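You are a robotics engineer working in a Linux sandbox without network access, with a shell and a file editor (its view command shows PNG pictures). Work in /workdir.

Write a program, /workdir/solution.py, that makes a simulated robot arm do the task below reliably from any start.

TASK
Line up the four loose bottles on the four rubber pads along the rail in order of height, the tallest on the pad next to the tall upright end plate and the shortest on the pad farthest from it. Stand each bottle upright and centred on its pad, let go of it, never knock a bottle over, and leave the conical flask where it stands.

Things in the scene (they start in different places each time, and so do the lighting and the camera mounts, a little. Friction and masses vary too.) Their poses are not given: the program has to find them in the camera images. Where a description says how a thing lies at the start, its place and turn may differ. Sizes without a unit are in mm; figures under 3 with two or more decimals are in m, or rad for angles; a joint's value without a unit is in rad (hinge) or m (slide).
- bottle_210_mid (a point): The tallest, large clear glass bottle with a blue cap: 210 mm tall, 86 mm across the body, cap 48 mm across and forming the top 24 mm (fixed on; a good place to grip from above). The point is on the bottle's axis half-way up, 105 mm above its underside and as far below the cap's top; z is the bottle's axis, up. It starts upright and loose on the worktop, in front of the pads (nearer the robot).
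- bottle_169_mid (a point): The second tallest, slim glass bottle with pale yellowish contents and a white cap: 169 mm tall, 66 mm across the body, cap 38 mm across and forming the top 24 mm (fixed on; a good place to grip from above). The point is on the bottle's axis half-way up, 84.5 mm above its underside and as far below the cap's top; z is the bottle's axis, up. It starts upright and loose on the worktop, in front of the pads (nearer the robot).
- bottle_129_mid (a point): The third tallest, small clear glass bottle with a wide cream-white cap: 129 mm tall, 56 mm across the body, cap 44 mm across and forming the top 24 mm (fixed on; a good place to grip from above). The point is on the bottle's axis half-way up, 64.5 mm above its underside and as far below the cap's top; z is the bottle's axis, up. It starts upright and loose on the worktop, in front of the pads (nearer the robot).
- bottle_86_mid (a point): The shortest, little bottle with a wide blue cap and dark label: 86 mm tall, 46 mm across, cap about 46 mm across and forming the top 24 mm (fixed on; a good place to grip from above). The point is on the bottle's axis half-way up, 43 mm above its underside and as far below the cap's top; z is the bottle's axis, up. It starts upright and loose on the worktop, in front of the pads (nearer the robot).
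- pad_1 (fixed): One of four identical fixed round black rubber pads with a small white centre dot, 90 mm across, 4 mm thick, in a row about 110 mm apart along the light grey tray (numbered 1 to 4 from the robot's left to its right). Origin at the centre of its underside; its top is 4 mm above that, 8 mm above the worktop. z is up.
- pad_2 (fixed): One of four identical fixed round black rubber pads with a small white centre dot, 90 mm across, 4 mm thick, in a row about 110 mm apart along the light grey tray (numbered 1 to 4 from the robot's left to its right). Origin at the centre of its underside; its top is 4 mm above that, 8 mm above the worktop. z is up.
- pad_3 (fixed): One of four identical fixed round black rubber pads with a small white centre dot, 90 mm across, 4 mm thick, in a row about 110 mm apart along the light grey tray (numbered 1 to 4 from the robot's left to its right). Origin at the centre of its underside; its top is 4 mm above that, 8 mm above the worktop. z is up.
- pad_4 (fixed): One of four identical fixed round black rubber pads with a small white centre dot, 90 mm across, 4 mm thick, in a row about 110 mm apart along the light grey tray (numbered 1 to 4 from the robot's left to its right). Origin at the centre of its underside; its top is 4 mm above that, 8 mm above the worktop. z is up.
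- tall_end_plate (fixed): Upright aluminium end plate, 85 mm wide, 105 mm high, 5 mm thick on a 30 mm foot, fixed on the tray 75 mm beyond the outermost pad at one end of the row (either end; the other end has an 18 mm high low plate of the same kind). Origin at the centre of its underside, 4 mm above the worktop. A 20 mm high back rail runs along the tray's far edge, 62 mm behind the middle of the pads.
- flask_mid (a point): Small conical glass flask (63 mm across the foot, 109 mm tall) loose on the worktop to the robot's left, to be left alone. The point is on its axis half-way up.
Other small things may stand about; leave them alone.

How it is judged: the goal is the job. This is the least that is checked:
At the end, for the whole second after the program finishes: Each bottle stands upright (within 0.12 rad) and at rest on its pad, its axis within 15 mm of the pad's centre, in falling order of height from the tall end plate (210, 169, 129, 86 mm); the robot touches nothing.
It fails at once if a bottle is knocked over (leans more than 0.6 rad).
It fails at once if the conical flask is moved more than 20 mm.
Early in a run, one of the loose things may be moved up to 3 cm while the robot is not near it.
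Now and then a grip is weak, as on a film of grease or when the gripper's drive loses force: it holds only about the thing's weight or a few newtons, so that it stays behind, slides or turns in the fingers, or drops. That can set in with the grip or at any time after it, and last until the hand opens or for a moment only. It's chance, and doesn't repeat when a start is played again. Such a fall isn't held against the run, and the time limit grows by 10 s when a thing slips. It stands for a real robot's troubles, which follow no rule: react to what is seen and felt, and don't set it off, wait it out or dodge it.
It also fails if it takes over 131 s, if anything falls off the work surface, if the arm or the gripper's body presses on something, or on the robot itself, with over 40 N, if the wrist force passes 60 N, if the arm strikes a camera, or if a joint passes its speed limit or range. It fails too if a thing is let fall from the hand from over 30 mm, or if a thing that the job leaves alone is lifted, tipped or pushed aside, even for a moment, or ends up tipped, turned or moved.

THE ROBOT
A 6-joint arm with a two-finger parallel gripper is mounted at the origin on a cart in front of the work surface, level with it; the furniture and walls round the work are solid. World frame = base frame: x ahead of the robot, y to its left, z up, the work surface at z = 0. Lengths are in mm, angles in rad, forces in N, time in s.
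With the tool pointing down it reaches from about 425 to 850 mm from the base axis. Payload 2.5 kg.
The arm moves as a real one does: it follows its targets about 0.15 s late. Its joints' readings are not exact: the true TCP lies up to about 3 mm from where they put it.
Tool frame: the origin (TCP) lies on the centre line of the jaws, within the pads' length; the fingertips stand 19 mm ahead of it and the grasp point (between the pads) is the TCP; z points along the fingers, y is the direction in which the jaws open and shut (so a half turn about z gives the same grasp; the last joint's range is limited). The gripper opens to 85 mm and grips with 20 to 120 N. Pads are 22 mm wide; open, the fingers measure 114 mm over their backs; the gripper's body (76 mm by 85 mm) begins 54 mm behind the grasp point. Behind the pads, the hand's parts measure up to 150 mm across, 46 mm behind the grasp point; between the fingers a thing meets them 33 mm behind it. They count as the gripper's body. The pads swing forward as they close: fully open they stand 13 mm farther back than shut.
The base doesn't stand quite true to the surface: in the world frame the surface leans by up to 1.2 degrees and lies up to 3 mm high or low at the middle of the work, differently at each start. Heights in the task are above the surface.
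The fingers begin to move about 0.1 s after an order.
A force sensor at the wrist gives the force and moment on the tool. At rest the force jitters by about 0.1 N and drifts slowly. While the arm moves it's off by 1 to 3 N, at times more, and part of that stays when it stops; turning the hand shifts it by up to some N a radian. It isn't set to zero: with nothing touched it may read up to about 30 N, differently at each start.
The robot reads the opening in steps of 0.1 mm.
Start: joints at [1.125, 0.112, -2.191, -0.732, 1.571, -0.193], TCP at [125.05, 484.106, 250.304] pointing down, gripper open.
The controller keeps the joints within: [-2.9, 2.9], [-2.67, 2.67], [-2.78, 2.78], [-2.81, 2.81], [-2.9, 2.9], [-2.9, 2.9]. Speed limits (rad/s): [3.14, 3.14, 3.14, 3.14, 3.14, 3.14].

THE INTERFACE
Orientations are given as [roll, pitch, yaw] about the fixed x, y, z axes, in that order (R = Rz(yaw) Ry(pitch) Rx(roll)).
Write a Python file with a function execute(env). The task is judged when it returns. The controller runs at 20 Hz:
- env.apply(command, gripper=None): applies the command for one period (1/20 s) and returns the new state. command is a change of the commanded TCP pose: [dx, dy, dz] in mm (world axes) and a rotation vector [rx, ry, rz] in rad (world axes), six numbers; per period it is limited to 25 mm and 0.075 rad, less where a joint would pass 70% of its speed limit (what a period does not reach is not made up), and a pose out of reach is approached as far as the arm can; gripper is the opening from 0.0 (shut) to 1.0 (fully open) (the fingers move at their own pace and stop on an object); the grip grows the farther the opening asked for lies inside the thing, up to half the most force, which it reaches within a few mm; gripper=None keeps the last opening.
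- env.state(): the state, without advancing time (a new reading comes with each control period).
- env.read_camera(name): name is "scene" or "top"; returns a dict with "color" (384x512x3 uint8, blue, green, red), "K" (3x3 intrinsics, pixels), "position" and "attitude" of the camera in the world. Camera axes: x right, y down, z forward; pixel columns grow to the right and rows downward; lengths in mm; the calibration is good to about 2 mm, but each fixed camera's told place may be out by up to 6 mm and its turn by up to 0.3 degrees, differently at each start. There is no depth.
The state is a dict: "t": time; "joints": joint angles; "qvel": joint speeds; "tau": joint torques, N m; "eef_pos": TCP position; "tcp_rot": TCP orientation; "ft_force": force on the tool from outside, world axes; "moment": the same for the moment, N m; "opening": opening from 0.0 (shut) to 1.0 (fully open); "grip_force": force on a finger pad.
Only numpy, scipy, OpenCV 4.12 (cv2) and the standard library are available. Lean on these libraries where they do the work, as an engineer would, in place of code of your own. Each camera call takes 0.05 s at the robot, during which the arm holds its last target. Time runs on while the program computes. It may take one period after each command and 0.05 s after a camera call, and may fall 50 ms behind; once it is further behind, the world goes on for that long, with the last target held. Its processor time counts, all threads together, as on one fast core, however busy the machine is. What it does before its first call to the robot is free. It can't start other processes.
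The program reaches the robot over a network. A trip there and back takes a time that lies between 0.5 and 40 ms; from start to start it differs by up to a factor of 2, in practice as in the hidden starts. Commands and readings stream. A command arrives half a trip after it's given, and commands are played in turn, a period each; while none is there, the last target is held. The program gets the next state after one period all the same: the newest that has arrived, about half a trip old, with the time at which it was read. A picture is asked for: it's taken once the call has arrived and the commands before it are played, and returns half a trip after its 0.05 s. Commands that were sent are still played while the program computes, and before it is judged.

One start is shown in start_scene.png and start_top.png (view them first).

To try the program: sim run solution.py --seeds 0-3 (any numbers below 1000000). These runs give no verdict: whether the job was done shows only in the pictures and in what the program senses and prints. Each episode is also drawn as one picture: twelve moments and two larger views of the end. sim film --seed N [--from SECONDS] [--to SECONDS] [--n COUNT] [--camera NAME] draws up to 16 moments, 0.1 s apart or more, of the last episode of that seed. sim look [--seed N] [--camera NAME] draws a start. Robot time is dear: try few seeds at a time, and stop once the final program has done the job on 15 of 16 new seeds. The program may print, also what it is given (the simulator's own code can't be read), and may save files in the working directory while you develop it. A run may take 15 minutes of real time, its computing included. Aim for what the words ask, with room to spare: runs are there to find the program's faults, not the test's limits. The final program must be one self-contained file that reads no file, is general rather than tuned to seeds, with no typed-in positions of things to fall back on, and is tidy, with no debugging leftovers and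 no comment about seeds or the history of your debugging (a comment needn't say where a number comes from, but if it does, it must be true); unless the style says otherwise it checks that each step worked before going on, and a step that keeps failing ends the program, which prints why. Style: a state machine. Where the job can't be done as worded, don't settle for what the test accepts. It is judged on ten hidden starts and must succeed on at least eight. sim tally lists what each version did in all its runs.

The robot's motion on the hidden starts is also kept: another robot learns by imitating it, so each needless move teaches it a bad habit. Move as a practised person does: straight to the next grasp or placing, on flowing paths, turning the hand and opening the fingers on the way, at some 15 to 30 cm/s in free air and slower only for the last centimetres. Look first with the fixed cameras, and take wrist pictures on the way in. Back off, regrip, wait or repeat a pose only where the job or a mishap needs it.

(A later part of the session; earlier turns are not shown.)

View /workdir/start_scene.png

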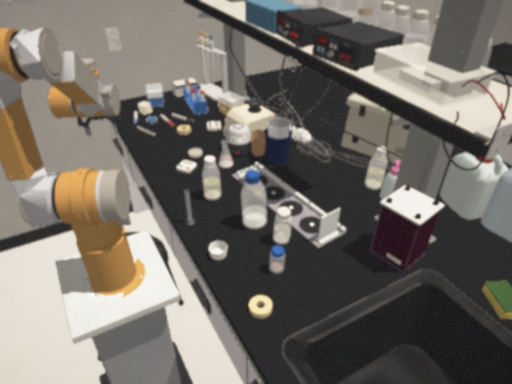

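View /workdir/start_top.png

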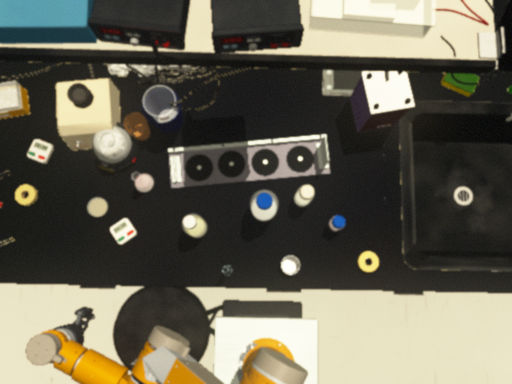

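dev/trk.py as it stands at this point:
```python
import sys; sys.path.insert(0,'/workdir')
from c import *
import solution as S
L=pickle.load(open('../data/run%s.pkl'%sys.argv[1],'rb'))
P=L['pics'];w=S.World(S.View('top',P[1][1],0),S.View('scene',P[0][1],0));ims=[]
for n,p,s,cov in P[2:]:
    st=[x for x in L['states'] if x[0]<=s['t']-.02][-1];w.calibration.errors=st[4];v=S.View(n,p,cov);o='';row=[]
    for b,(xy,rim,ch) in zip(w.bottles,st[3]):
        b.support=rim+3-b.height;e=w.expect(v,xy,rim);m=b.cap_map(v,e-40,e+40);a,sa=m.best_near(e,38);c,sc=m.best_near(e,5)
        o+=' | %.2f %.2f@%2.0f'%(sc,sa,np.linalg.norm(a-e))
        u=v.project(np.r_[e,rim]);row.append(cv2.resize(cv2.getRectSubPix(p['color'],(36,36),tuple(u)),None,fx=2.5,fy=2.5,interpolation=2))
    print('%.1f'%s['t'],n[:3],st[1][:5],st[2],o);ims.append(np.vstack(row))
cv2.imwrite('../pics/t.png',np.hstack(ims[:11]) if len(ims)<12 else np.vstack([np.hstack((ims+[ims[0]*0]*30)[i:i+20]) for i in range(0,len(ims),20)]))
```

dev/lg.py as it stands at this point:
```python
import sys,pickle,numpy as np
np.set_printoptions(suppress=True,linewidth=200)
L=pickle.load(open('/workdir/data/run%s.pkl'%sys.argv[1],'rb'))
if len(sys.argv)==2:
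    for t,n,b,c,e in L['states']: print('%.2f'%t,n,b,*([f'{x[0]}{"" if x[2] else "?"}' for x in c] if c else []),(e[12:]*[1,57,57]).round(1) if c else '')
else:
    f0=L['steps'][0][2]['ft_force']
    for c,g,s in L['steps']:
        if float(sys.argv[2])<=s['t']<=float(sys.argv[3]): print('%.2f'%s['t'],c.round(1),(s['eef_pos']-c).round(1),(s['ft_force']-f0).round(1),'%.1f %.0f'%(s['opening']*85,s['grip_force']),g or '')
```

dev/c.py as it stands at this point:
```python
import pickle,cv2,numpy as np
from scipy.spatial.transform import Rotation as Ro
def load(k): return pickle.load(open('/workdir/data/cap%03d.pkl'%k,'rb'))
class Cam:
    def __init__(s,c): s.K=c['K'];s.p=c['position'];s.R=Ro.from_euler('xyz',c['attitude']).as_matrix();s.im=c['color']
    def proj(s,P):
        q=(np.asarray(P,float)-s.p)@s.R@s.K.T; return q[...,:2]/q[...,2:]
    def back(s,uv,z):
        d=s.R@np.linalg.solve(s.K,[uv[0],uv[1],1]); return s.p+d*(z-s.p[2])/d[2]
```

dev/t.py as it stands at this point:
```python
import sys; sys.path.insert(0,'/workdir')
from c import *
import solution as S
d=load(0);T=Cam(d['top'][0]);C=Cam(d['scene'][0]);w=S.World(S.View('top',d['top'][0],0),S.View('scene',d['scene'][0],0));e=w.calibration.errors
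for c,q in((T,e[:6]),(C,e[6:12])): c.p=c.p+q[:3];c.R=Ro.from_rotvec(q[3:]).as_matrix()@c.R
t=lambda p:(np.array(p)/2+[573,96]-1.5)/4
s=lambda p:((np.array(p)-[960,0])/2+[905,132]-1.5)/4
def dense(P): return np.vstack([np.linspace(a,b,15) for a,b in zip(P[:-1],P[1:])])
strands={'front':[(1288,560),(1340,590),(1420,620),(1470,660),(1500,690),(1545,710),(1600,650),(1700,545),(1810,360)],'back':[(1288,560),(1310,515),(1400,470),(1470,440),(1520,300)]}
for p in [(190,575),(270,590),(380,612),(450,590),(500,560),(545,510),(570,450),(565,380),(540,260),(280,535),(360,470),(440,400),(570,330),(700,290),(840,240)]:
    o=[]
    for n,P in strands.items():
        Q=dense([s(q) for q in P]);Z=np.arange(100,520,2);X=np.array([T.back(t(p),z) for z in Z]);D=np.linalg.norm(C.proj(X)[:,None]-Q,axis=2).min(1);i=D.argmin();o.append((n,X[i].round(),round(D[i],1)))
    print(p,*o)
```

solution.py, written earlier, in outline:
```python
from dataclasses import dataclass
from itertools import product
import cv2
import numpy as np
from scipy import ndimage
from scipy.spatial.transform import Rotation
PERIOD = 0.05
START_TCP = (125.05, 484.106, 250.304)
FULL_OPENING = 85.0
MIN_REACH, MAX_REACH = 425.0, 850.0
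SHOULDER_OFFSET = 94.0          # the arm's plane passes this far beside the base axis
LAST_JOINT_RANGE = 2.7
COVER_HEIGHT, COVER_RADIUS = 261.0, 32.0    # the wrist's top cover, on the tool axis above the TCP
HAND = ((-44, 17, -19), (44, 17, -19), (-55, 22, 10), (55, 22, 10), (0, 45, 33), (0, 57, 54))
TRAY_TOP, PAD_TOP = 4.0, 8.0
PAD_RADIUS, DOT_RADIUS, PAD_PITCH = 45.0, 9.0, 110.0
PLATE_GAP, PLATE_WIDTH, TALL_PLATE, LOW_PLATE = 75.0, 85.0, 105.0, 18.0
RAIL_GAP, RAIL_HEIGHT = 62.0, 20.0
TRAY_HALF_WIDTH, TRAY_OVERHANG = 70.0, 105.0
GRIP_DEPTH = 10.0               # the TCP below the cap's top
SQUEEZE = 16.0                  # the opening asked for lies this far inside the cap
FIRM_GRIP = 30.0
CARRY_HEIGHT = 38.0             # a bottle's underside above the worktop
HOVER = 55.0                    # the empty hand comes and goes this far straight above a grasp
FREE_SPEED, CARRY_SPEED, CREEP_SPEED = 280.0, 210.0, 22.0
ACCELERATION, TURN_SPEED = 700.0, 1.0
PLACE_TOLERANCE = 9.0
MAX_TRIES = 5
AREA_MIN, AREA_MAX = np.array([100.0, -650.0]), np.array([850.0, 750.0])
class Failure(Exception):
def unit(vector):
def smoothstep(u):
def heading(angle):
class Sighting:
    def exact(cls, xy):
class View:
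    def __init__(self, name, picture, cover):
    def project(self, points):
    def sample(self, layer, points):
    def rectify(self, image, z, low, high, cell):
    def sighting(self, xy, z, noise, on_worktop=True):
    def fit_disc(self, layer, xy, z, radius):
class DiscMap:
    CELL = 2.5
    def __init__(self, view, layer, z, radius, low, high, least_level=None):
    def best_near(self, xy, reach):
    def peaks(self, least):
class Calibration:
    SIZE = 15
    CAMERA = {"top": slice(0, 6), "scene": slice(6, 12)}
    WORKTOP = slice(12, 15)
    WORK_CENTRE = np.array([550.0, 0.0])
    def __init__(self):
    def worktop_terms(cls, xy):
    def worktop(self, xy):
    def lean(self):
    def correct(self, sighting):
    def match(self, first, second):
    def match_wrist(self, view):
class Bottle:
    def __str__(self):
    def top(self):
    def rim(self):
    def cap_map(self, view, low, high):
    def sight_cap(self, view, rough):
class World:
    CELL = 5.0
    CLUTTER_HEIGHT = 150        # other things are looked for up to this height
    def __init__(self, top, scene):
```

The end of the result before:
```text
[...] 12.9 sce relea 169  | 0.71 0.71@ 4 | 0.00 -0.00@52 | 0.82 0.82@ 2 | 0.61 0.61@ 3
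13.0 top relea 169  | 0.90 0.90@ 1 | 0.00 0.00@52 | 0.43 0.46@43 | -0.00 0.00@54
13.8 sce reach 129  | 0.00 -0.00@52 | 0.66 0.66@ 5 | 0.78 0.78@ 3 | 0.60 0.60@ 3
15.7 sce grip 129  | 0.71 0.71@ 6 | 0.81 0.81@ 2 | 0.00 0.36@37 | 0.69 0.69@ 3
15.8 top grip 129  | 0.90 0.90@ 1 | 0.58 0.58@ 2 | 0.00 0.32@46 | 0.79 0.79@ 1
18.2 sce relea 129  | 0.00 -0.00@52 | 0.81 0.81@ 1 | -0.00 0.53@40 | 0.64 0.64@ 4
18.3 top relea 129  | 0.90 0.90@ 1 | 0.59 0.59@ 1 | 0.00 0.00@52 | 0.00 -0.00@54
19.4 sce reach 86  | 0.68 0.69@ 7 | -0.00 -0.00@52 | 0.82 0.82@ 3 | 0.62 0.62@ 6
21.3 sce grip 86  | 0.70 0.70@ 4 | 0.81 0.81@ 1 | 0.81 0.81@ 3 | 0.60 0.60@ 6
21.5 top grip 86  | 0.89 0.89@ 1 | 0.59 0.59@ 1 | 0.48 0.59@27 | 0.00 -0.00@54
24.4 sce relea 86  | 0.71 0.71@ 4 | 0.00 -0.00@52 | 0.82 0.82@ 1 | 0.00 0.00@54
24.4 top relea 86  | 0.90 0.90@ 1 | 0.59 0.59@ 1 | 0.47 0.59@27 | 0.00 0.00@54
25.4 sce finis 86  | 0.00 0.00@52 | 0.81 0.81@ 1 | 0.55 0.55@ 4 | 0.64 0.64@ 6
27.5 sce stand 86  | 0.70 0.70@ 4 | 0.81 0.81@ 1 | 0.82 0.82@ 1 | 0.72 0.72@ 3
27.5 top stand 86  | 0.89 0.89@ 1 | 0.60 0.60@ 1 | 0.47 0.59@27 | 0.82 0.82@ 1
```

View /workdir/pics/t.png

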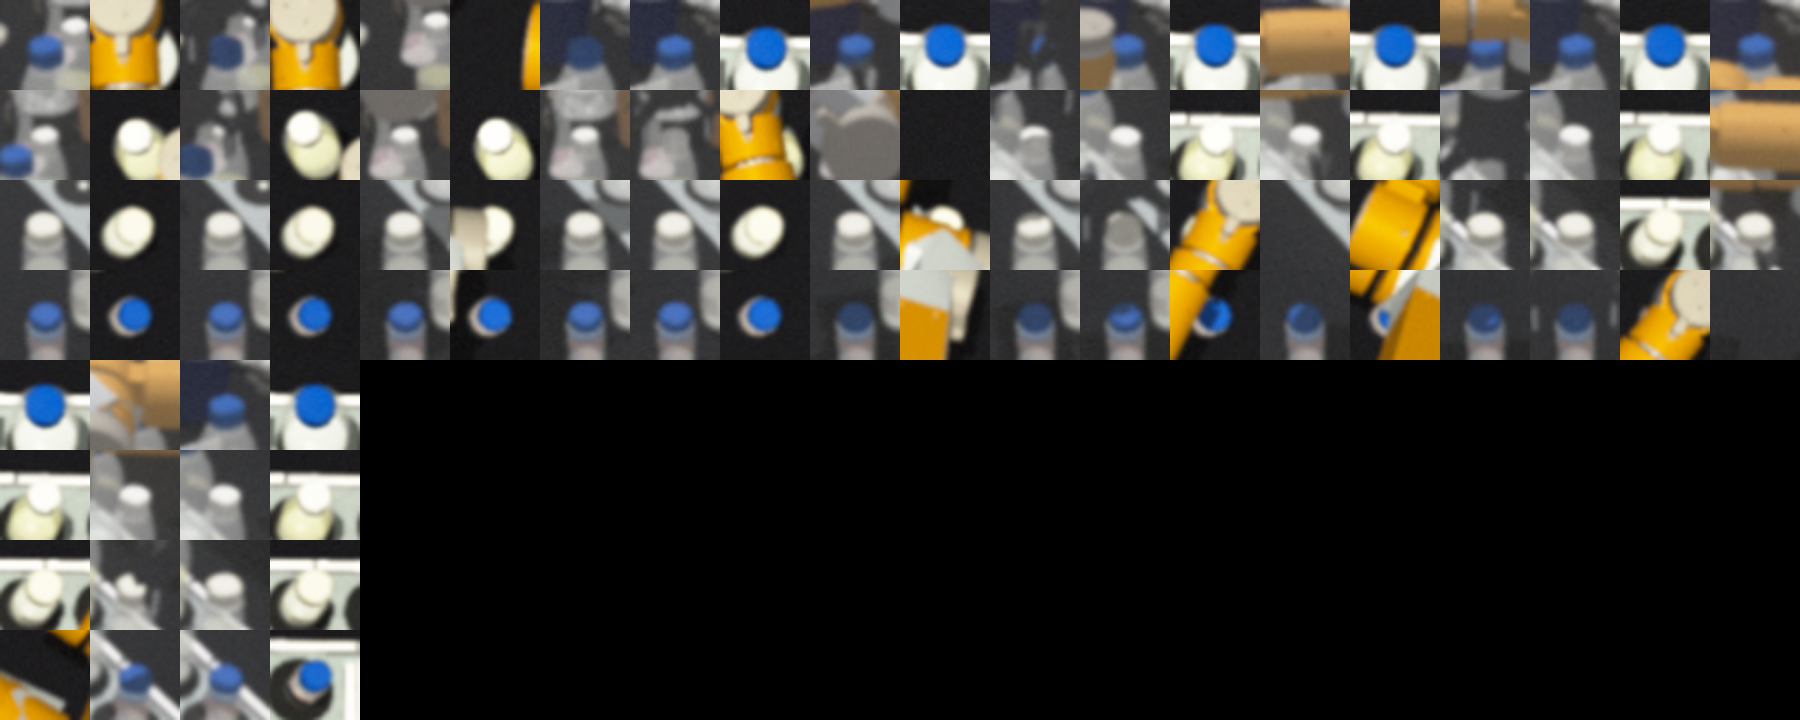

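```bash
cd /workdir/dev; python3 trk.py 21583 | head -6; python3 lg.py 52882 1.8 3.9; cd ..; sim film --seed 1 --from 1.2 --to 4.2 --n 16 --camera scene; sim film --seed 0 --from 2.4 --to 3.9 --n 16 --camera top
```

View /workdir/pics/t.png

```text
2.2 sce reach 210  | 0.72 0.72@ 1 | 0.75 0.75@ 1 | 0.64 0.64@ 2 | 0.78 0.78@ 2
3.1 top reach 210  | -0.00 0.00@52 | 0.81 0.81@ 2 | 0.79 0.79@ 3 | 0.82 0.82@ 1
3.9 sce grip 210  | 0.58 0.58@ 6 | 0.76 0.76@ 1 | 0.64 0.64@ 2 | 0.78 0.78@ 1
4.0 top grip 210  | -0.00 0.00@52 | 0.81 0.81@ 2 | 0.79 0.79@ 3 | 0.82 0.82@ 2
6.9 sce relea 210  | 0.00 0.00@52 | 0.82 0.82@ 1 | 0.00 0.53@36 | 0.78 0.78@ 1
7.0 top relea 210  | -0.00 -0.00@52 | 0.81 0.81@ 2 | 0.00 0.30@25 | 0.82 0.82@ 1
1.90 [380.1 206.2 256.2] [-22.8  28.4   0.8] [ 2.9 -2.8  0.4] 85.0 0 
1.95 [388.9 195.4 256.5] [-25.7  31.9   1. ] [-0.1  1.7 -0.2] 85.0 0 
2.00 [397.7 184.7 256.7] [-27.3  33.3   0.9] [-0.4  0.3  0.3] 85.0 0 
2.05 [406.6 174.1 256.9] [-27.6  33.4   0.8] [1.2 0.7 0.2] 85.0 0 
2.10 [415.5 163.5 257.1] [-27.6  33.3   1. ] [-0.4  0.4  1.2] 85.0 0 
2.15 [423.5 154.1 257.3] [-26.8  32.    1. ] [-0.8  0.9 -0.5] 85.0 0 
2.20 [430.5 145.9 257.4] [-25.   29.5   1. ] [-1.2 -0.6  0.3] 85.0 0 
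2.25 [436.5 139.2 257.6] [-22.4  26.1   1. ] [ 0.8 -0.3  1. ] 85.0 0 
2.30 [441.2 133.7 256.7] [-19.3  22.2   2. ] [0.3 0.7 0.9] 85.0 0 
2.35 [444.8 129.7 254.6] [-15.9  18.1   4.3] [ 0.5 -0.2 -0.2] 85.0 0 
2.40 [447.5 126.7 251.2] [-12.8  14.1   7.2] [ 0.5 -0.5 -0. ] 85.0 0 
2.45 [449.3 124.6 246.6] [-10.   10.5  10.5] [0.1 0.2 0.1] 85.0 0 
2.50 [450.3 123.5 240.8] [-7.1  7.4 14.2] [-0.1 -0.4  0.3] 85.0 0 
2.55 [450.6 123.2 235.5] [-4.1  4.6 16.2] [-0.2 -0.3  0.3] 85.0 0 
2.60 [450.6 123.2 231.1] [-1.5  2.4 16.6] [ 0.3 -0.9  0.7] 85.0 0 
2.65 [450.6 123.2 227.2] [-0.3  1.2 15.4] [ 0.7 -0.1  0.5] 85.0 0 
2.70 [450.6 123.2 222.4] [-0.2  0.5 14.8] [-0.   0.5 -0.8] 85.0 0 
2.82 [450.4 123.3 218.3] [ 0.2 -0.   8.6] [ 0.4  0.3 -0.5] 85.0 0 
2.87 [449.9 123.4 216. ] [ 0.4 -0.2  8. ] [-0.4 -0.3 -0.5] 85.0 0 
2.92 [449.3 123.6 213.9] [ 1.6 -0.2  8.4] [0.8 0.3 0.6] 85.0 0 
2.97 [448.6 123.8 212.1] [ 2.3 -0.5  7.8] [0.5 0.2 0.8] 85.0 0 
3.02 [448.1 123.9 210.4] [ 2.1 -0.6  6.7] [-0.4 -0.7  0.6] 85.0 0 
3.07 [447.9 124.  208.9] [ 1.6 -0.8  5.8] [0.1 0.4 0. ] 85.0 0 
3.12 [447.9 124.  207.5] [ 1.1 -0.6  5.2] [ 0.3  0.1 -0.2] 85.0 0 
3.17 [447.9 124.  206.2] [ 0.7 -0.5  4.7] [-0.3  0.  -0.3] 85.0 0 
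3.22 [447.9 124.  205.1] [ 0.5 -0.4  4.4] [-0.2 -0.4  0.4] 85.0 0 
3.27 [447.9 124.  204. ] [ 0.3 -0.3  4. ] [0.2 0.1 0.4] 85.0 0 
3.32 [447.9 124.  202.9] [ 0.3 -0.2  3.8] [ 0.3 -0.5  0. ] 85.0 0 
3.37 [447.9 124.  202.9] [ 0.3 -0.2  2.6] [-0.1 -0.3  0.1] 85.0 0 0.3764705882352941
3.42 [447.9 124.  202.9] [ 0.2 -0.1  1.4] [-0.4  0.1  0.3] 85.0 0 
3.53 [447.9 124.  202.9] [-0.  -0.1  0.1] [-0.1  0.3 -0.1] 72.9 0 
3.58 [447.9 124.  202.9] [ 0.1 -0.   0.2] [-0.1  0.1  0.2] 66.0 0 
3.70 [447.9 124.  202.9] [0.8 0.1 0.9] [-2.8  0.   5.2] 48.9 8 
3.75 [447.9 124.  202.9] [1.1 0.2 1.4] [0.2 1.3 9.2] 46.4 58 
3.80 [447.9 124.  202.9] [1.2 0.2 1.4] [0.3 0.9 7.4] 46.4 57 
3.85 [447.9 124.  204.3] [1.2 0.2 0. ] [0.3 0.8 6.8] 46.4 57 
3.90 [447.9 124.  207.4] [ 1.2  0.2 -3.1] [0.4 0.6 6.5] 46.4 57 
picture: /workdir/pics/part_3_1.png
picture: /workdir/pics/part_4_0.png
```

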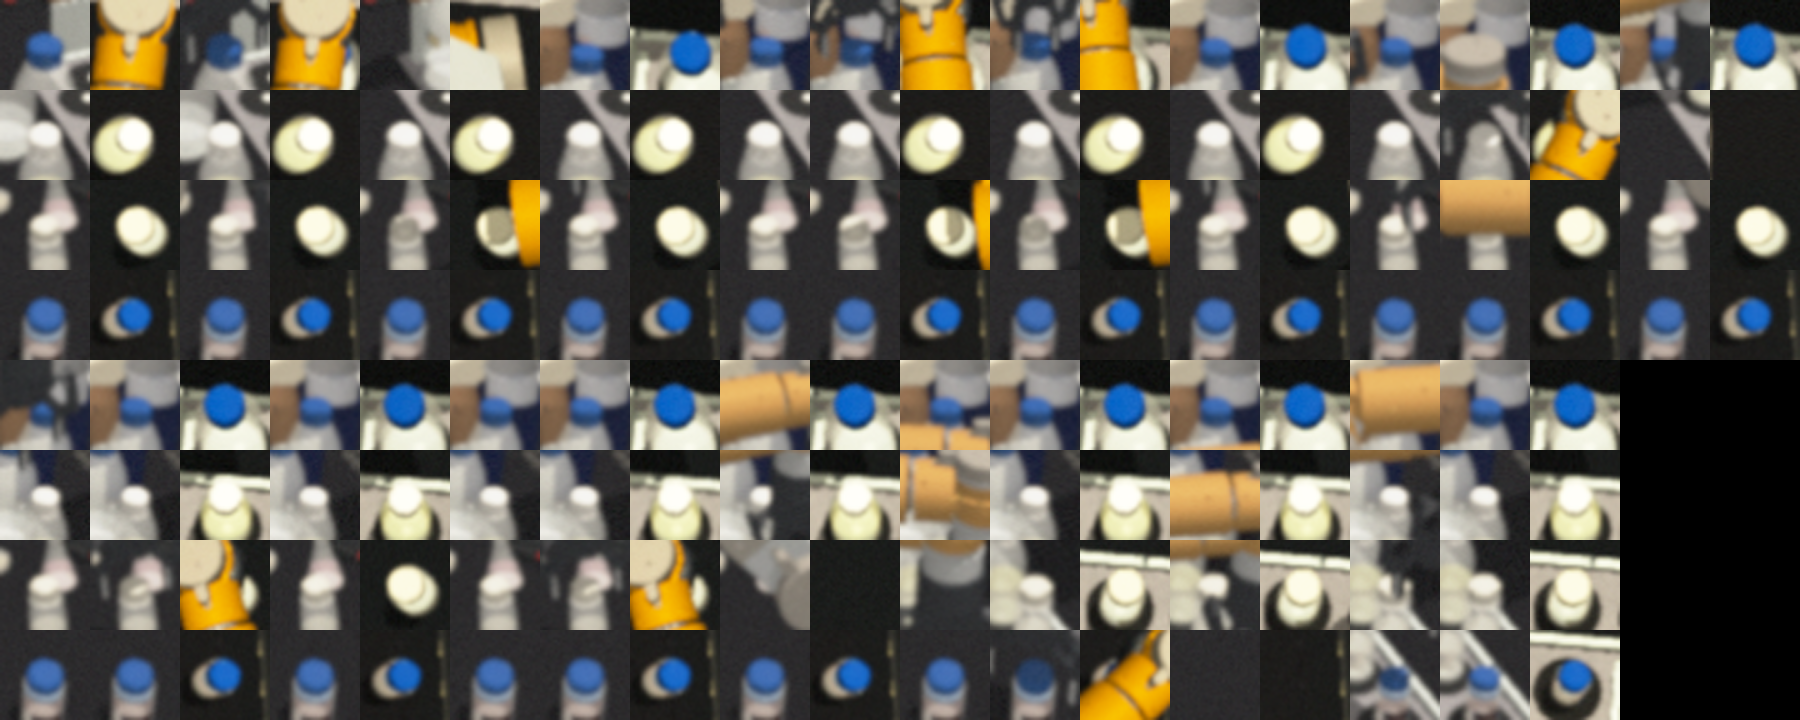

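View /workdir/pics/part_4_0.png

```bash
cd /workdir/dev; python3 - <<'E'
from c import *
np.set_printoptions(suppress=True)
for nm in ('21583','52882','47139'):
  L=pickle.load(open('../data/run%s.pkl'%nm,'rb'));S=L['steps'];st=L['states']
  for a,b,c in zip(st,st[1:],st[2:]):
    if a[1]=='grip' and c[1]=='release':
        A=[s for _,_,s in S if a[0]-.2<s['t']<a[0]+.2];B=[s for _,_,s in S if c[0]-.6<s['t']<c[0]-.2]
        F=np.mean([s['ft_force'] for s in B],0)-np.mean([s['ft_force'] for s in A],0);M=np.mean([s['moment'] for s in B],0)-np.mean([s['moment'] for s in A],0)
        print(nm,a[2],'op %.1f'%(B[0]['opening']*85),F.round(1),M.round(3),'dz %.1f'%(B[-1]['eef_pos'][2]-A[-1]['eef_pos'][2]))
L=pickle.load(open('../data/run21583.pkl','rb'));r=[]
for i,P in ((0,[501,30,130]),(2,[501,30,130]),(4,[501,30,130]),(6,[661,178,130]),(8,[661,178,130])):
    p=L['pics'][i][1];u=Cam(p).proj(P);r.append(cv2.resize((255*(cv2.getRectSubPix(p['color'],(46,90),tuple(u))/255.)**.7).astype('u1'),None,fx=8,fy=8,interpolation=2))
    for z in(0,210): cv2.circle(r[-1],tuple(((Cam(p).proj([P[0],P[1],z+(8 if i>4 else 0)])-u)*8+[184,360]).astype(int)),3,(0,0,255),-1)
cv2.imwrite('../pics/t.png',np.hstack(r))
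E
```

View /workdir/pics/t.png

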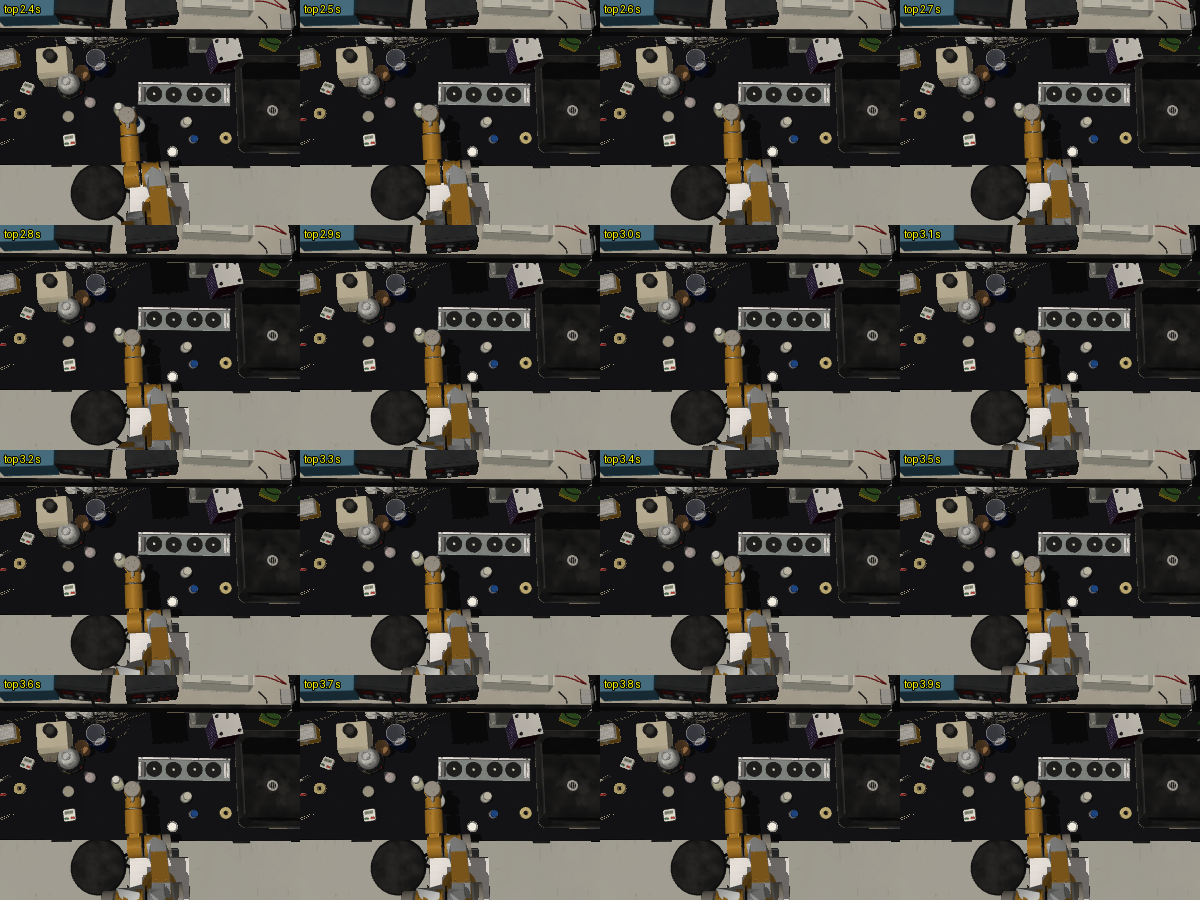

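```text
21583 210 op 41.1 [-0.3 -0.  -5.4] [ 0.081 -0.042  0.002] dz 7.0
21583 210 op 45.3 [ 0.   0.1 -5.8] [0.002 0.003 0.002] dz 4.7
21583 169 op 37.7 [-0.2  0.1 -4. ] [-0.001  0.01   0.003] dz 7.9
21583 129 op 43.4 [-0.2 -0.  -1.6] [-0.003 -0.004 -0.001] dz 8.9
21583 86 op 42.2 [-0.2  0.5 -0.9] [-0.003 -0.003  0.   ] dz 7.9
52882 210 op 46.2 [ 0.3  0.2 -5.8] [ 0.014 -0.025 -0.003] dz 9.8
52882 169 op 38.1 [ 0.2  0.7 -3. ] [-0.003 -0.029 -0.003] dz 8.8
52882 129 op 44.7 [-0.   0.6 -2.7] [-0.006 -0.012 -0.001] dz 9.4
52882 86 op 41.8 [-0.2  0.2 -0.7] [-0.008 -0.017  0.001] dz 10.1
47139 210 op 45.6 [-0.1  0.1 -5.7] [ 0.025 -0.056 -0.006] dz 14.2
```

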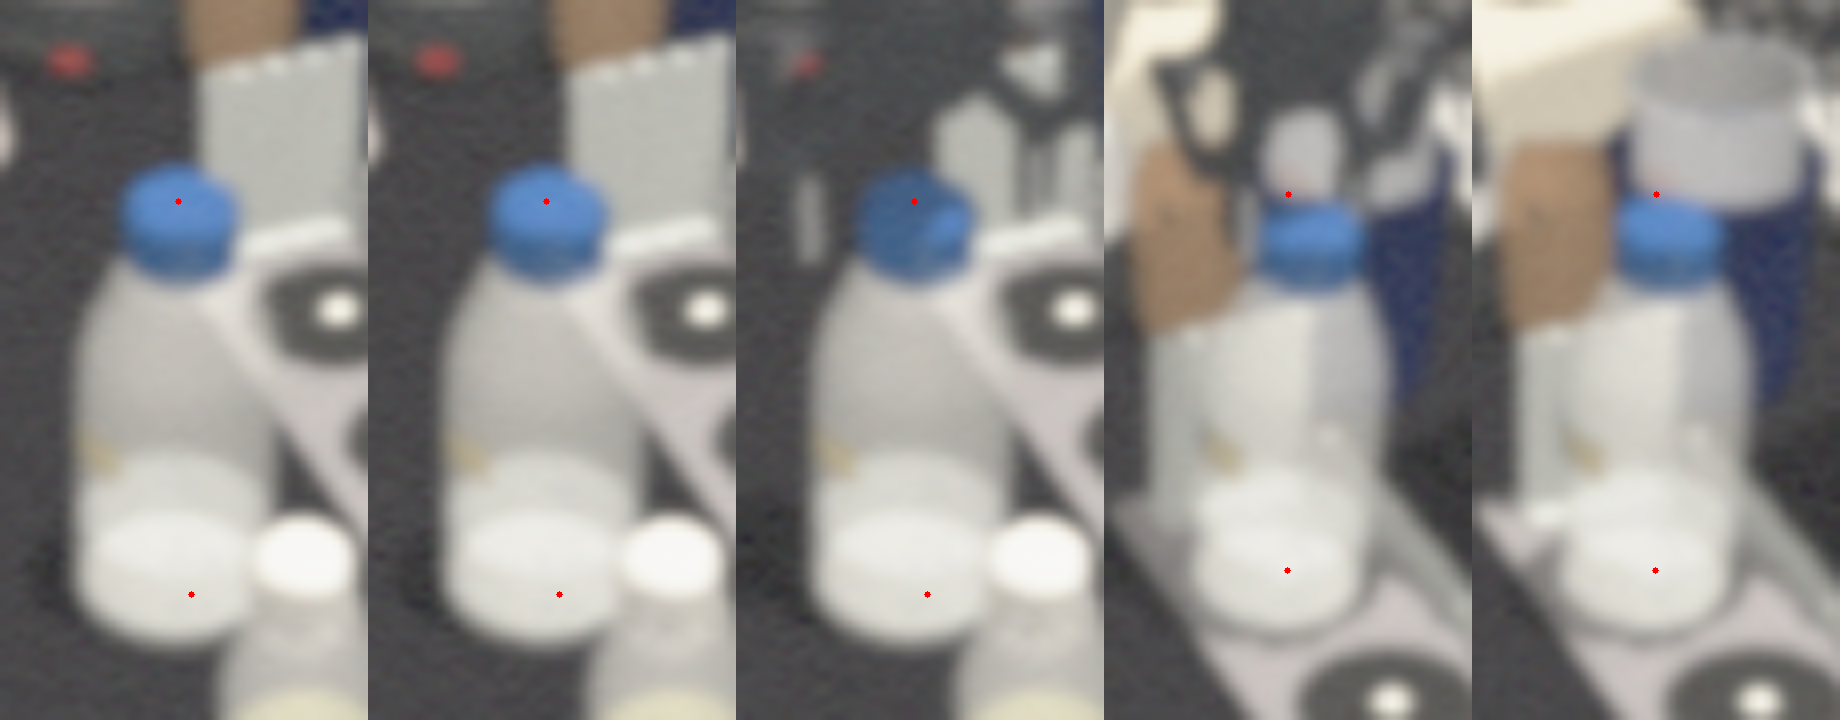

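```bash
cd /workdir; sim film --seed 1 --from 3.7 --to 4.3 --n 4 --camera scene; sim film --seed 0 --from 3.0 --to 3.6 --n 4 --camera top; cd dev; python3 - <<'E'
from c import *
r=[]
L=pickle.load(open('../data/run21583.pkl','rb'))
def crop(p,P): u=Cam(p).proj(P);return cv2.resize(cv2.getRectSubPix(p['color'],(60,60),tuple(u)),None,fx=6,fy=6,interpolation=2)
a=[crop(L['pics'][i][1],[501,30,200]) for i in (1,3,5)];print([L['pics'][i][2]['t'] for i in (1,3,4,5)])
L=pickle.load(open('../data/run52882.pkl','rb'))
a+=[crop(L['pics'][i][1],[537,213,169]) for i in (3,5)]
log,pics=pickle.load(open('../data/ex.pkl','rb'))
b=[crop(pics[i][1],[537,213,169]) for i in (0,2,3,4,7)]
cv2.imwrite('../pics/t.png',np.vstack([np.hstack(a),np.hstack(b)]))
for f in('part_5_1','part_6_0'): print(cv2.imread('../pics/%s.png'%f).shape)
E
```

View /workdir/pics/t.png

View /workdir/pics/part_5_1.png

```text
picture: /workdir/pics/part_5_1.png
picture: /workdir/pics/part_6_0.png
[0.1333, 3.125, 3.85, 4.0167]
(900, 1200, 3)
(900, 1200, 3)
```

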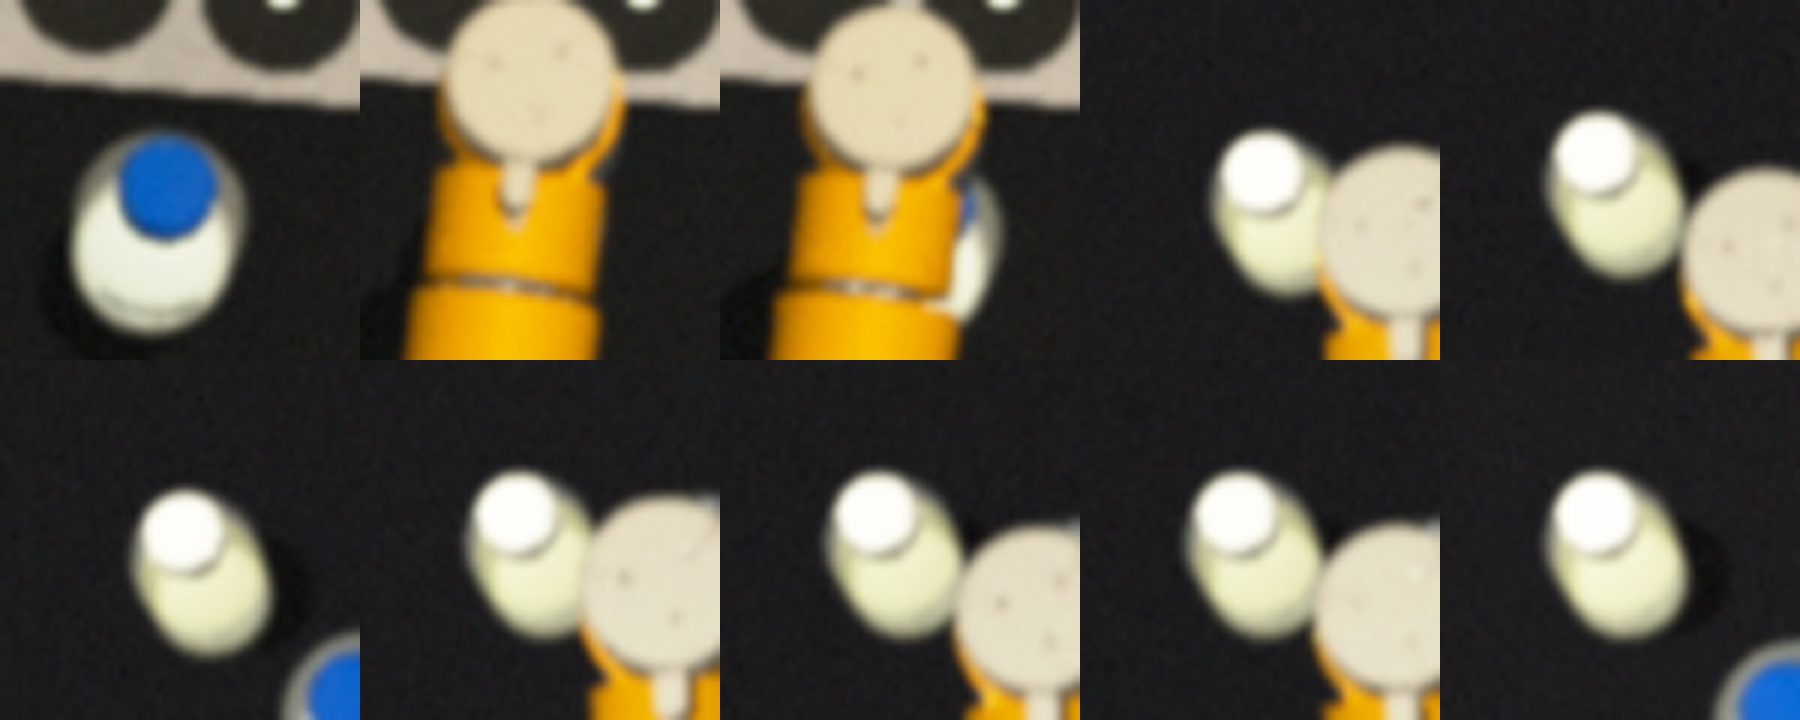

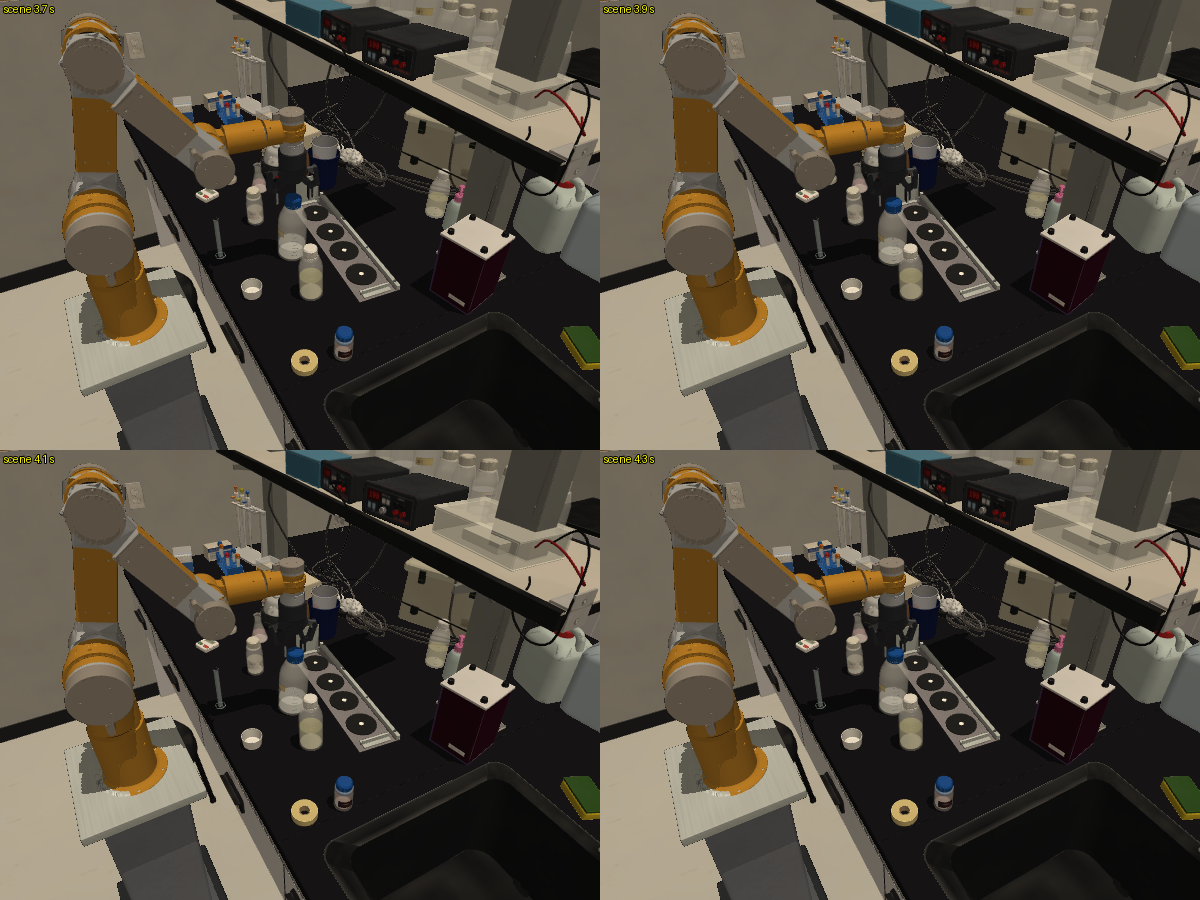

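```bash
cd /workdir/dev; cat > t.py <<'E'
import sys; sys.path.insert(0,'/workdir')
from c import *
from scipy.optimize import least_squares as ls
import solution as S
Q=[];X=[]
for nm in ('21583','52882'):
    for c,g,s in pickle.load(open('../data/run%s.pkl'%nm,'rb'))['steps']: Q.append(s['joints']);X.append(s['eef_pos'])
Q=np.array(Q);X=np.array(X)
def fk(p,Q):
    a=Q[:,1];b=Q[:,1]-Q[:,2];c=b+Q[:,3]
    return p[0]*np.sin(a)+p[1]*np.sin(b)+p[2]*np.sin(c)+p[3]*np.cos(c),p[4]+p[0]*np.cos(a)+p[1]*np.cos(b)+p[2]*np.cos(c)-p[3]*np.sin(c)
r=X[:,0]*np.cos(Q[:,0])+X[:,1]*np.sin(Q[:,0]);print((-X[:,0]*np.sin(Q[:,0])+X[:,1]*np.cos(Q[:,0])).mean())
o=ls(lambda p:np.r_[fk(p,Q)[0]-r,fk(p,Q)[1]-X[:,2]],[400,350,200,200,200]);p=o.x;print(p.round(),o.fun.std())
for R,z,t in[(425,76,0),(425,76,.1),(425,200,0),(425,200,.22),(405,76,.1),(400,200,.22)]:
    q=ls(lambda q:np.r_[np.ravel(fk(p,np.r_[0,q][None]))-[np.sqrt(R*R-94**2),z],1e3*(q[0]-q[1]+q[2]-np.pi/2+t)],[.1,-2.3,-.8]).x
    print(R,z,t,q.round(2),'J4 at',round(p[0]*np.sin(q[0])+p[1]*np.sin(q[0]-q[1])),round(p[4]+p[0]*np.cos(q[0])+p[1]*np.cos(q[0]-q[1])))
# silhouettes
rows=[]
for i in (0,3):
    A=[]
    for k in range(20):
        d=load(k);sc=S.View('scene',d['scene'][0],0);w=S.World(S.View('top',d['top'][0],0),sc);b=w.bottles[i];e=w.expect(sc,w.at(b.cap),b.rim)
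        B,G,R=cv2.split(d['scene'][0]['color'].astype('f4'));sc.layers['n']=np.minimum(G-R,B-G)/(B+20)*400
        u=S.unit(e-sc.position[:2]);dd=np.linalg.norm(e-sc.position[:2])/(sc.position[2]-b.rim)
        g=np.mgrid[-70:41,-50:51];P=e+g[0][...,None]*u+g[1][...,None]*[-u[1],u[0]];im=sc.sample('n',np.dstack([P,np.full(P.shape[:2],b.rim)]));A.append(im[::-1])
        pr=im[:,46:55].mean(1);on=np.flatnonzero(pr>pr.max()*.4)-70;pl=im[52:70].mean(0);ow=np.flatnonzero(pl>pl.max()*.4)-50
        print(b.height,round(pr.max()),on[-1],on[0],ow[[0,-1]],'side %.1f'%((on[-1]-on[0]-ow[-1]+ow[0])/dd),end=' | ' if k%4<3 else '\n')
    rows.append(np.hstack(A))
cv2.imwrite('../pics/t.png',(np.vstack(rows)*2+40).clip(0,255).astype('u1'))
E
python3 t.py
```

View /workdir/pics/t.png

```text
96.62575134342164
[354. 302. 227. 214. 314.] 0.004935633044067713
425 76 0 [ 0.68 -2.58 -1.69] J4 at 187 290
425 76 0.1 [ 0.83 -2.63 -1.99] J4 at 167 266
425 200 0 [ 0.07 -2.5  -1.  ] J4 at 187 414
425 200 0.22 [ 0.26 -2.7  -1.61] J4 at 146 359
405 76 0.1 [ 0.88 -2.69 -2.1 ] J4 at 147 266
400 200 0.22 [ 0.23 -2.78 -1.66] J4 at 121 359
210 95 32 -52 [-22  25] side 24.7 | 210 79 28 -60 [-22  25] side 24.1 | 210 91 28 -55 [-25  24] side 22.3 | 210 92 26 -59 [-25  20] side 23.9
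210 93 37 -57 [-24  21] side 27.6 | 210 82 24 -52 [-21  26] side 19.7 | 210 82 28 -50 [-22  25] side 24.2 | 210 85 26 -54 [-24  24] side 20.1
210 84 21 -50 [-24  21] side 19.0 | 210 75 20 -53 [-23  24] side 18.0 | 210 90 37 -60 [-26  27] side 24.4 | 210 90 19 -50 [-20  23] side 19.3
210 92 27 -47 [-25  20] side 25.1 | 210 71 24 -55 [-23  22] side 22.6 | 210 91 21 -54 [-25  26] side 15.6 | 210 93 27 -49 [-23  24] side 21.6
210 94 20 -48 [-23  33] side 9.5 | 210 92 23 -57 [-21  20] side 24.3 | 210 85 26 -52 [-23  20] side 21.5 | 210 93 24 -52 [-24  21] side 21.8
86 94 25 -27 [-19  18] side 18.0 | 86 78 26 -36 [-21  20] side 19.7 | 86 86 19 -34 [-13  21] side 15.7 | 86 86 26 -34 [-19  21] side 17.7
86 92 20 -31 [-19  20] side 10.4 | 86 84 25 -30 [-23  18] side 15.8 | 86 83 28 -34 [-21  22] side 14.8 | 86 83 18 -36 [-20  21] side 8.1
86 82 25 -31 [-20  18] side 19.8 | 86 74 27 -33 [-20  20] side 18.9 | 86 91 24 -36 [-21  21] side 17.1 | 86 87 25 -31 [-20  19] side 20.2
86 67 23 -42 [-20  17] side 20.4 | 86 82 24 -30 [-19  22] side 14.2 | 86 90 25 -32 [-20  18] side 19.1 | 86 89 20 -29 [-17  20] side 11.6
86 93 18 -44 [-50  23] side -8.5 | 86 90 25 -31 [-19  21] side 15.4 | 86 77 24 -36 [-19  21] side 17.1 | 86 88 28 -36 [-20  22] side 16.2
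```

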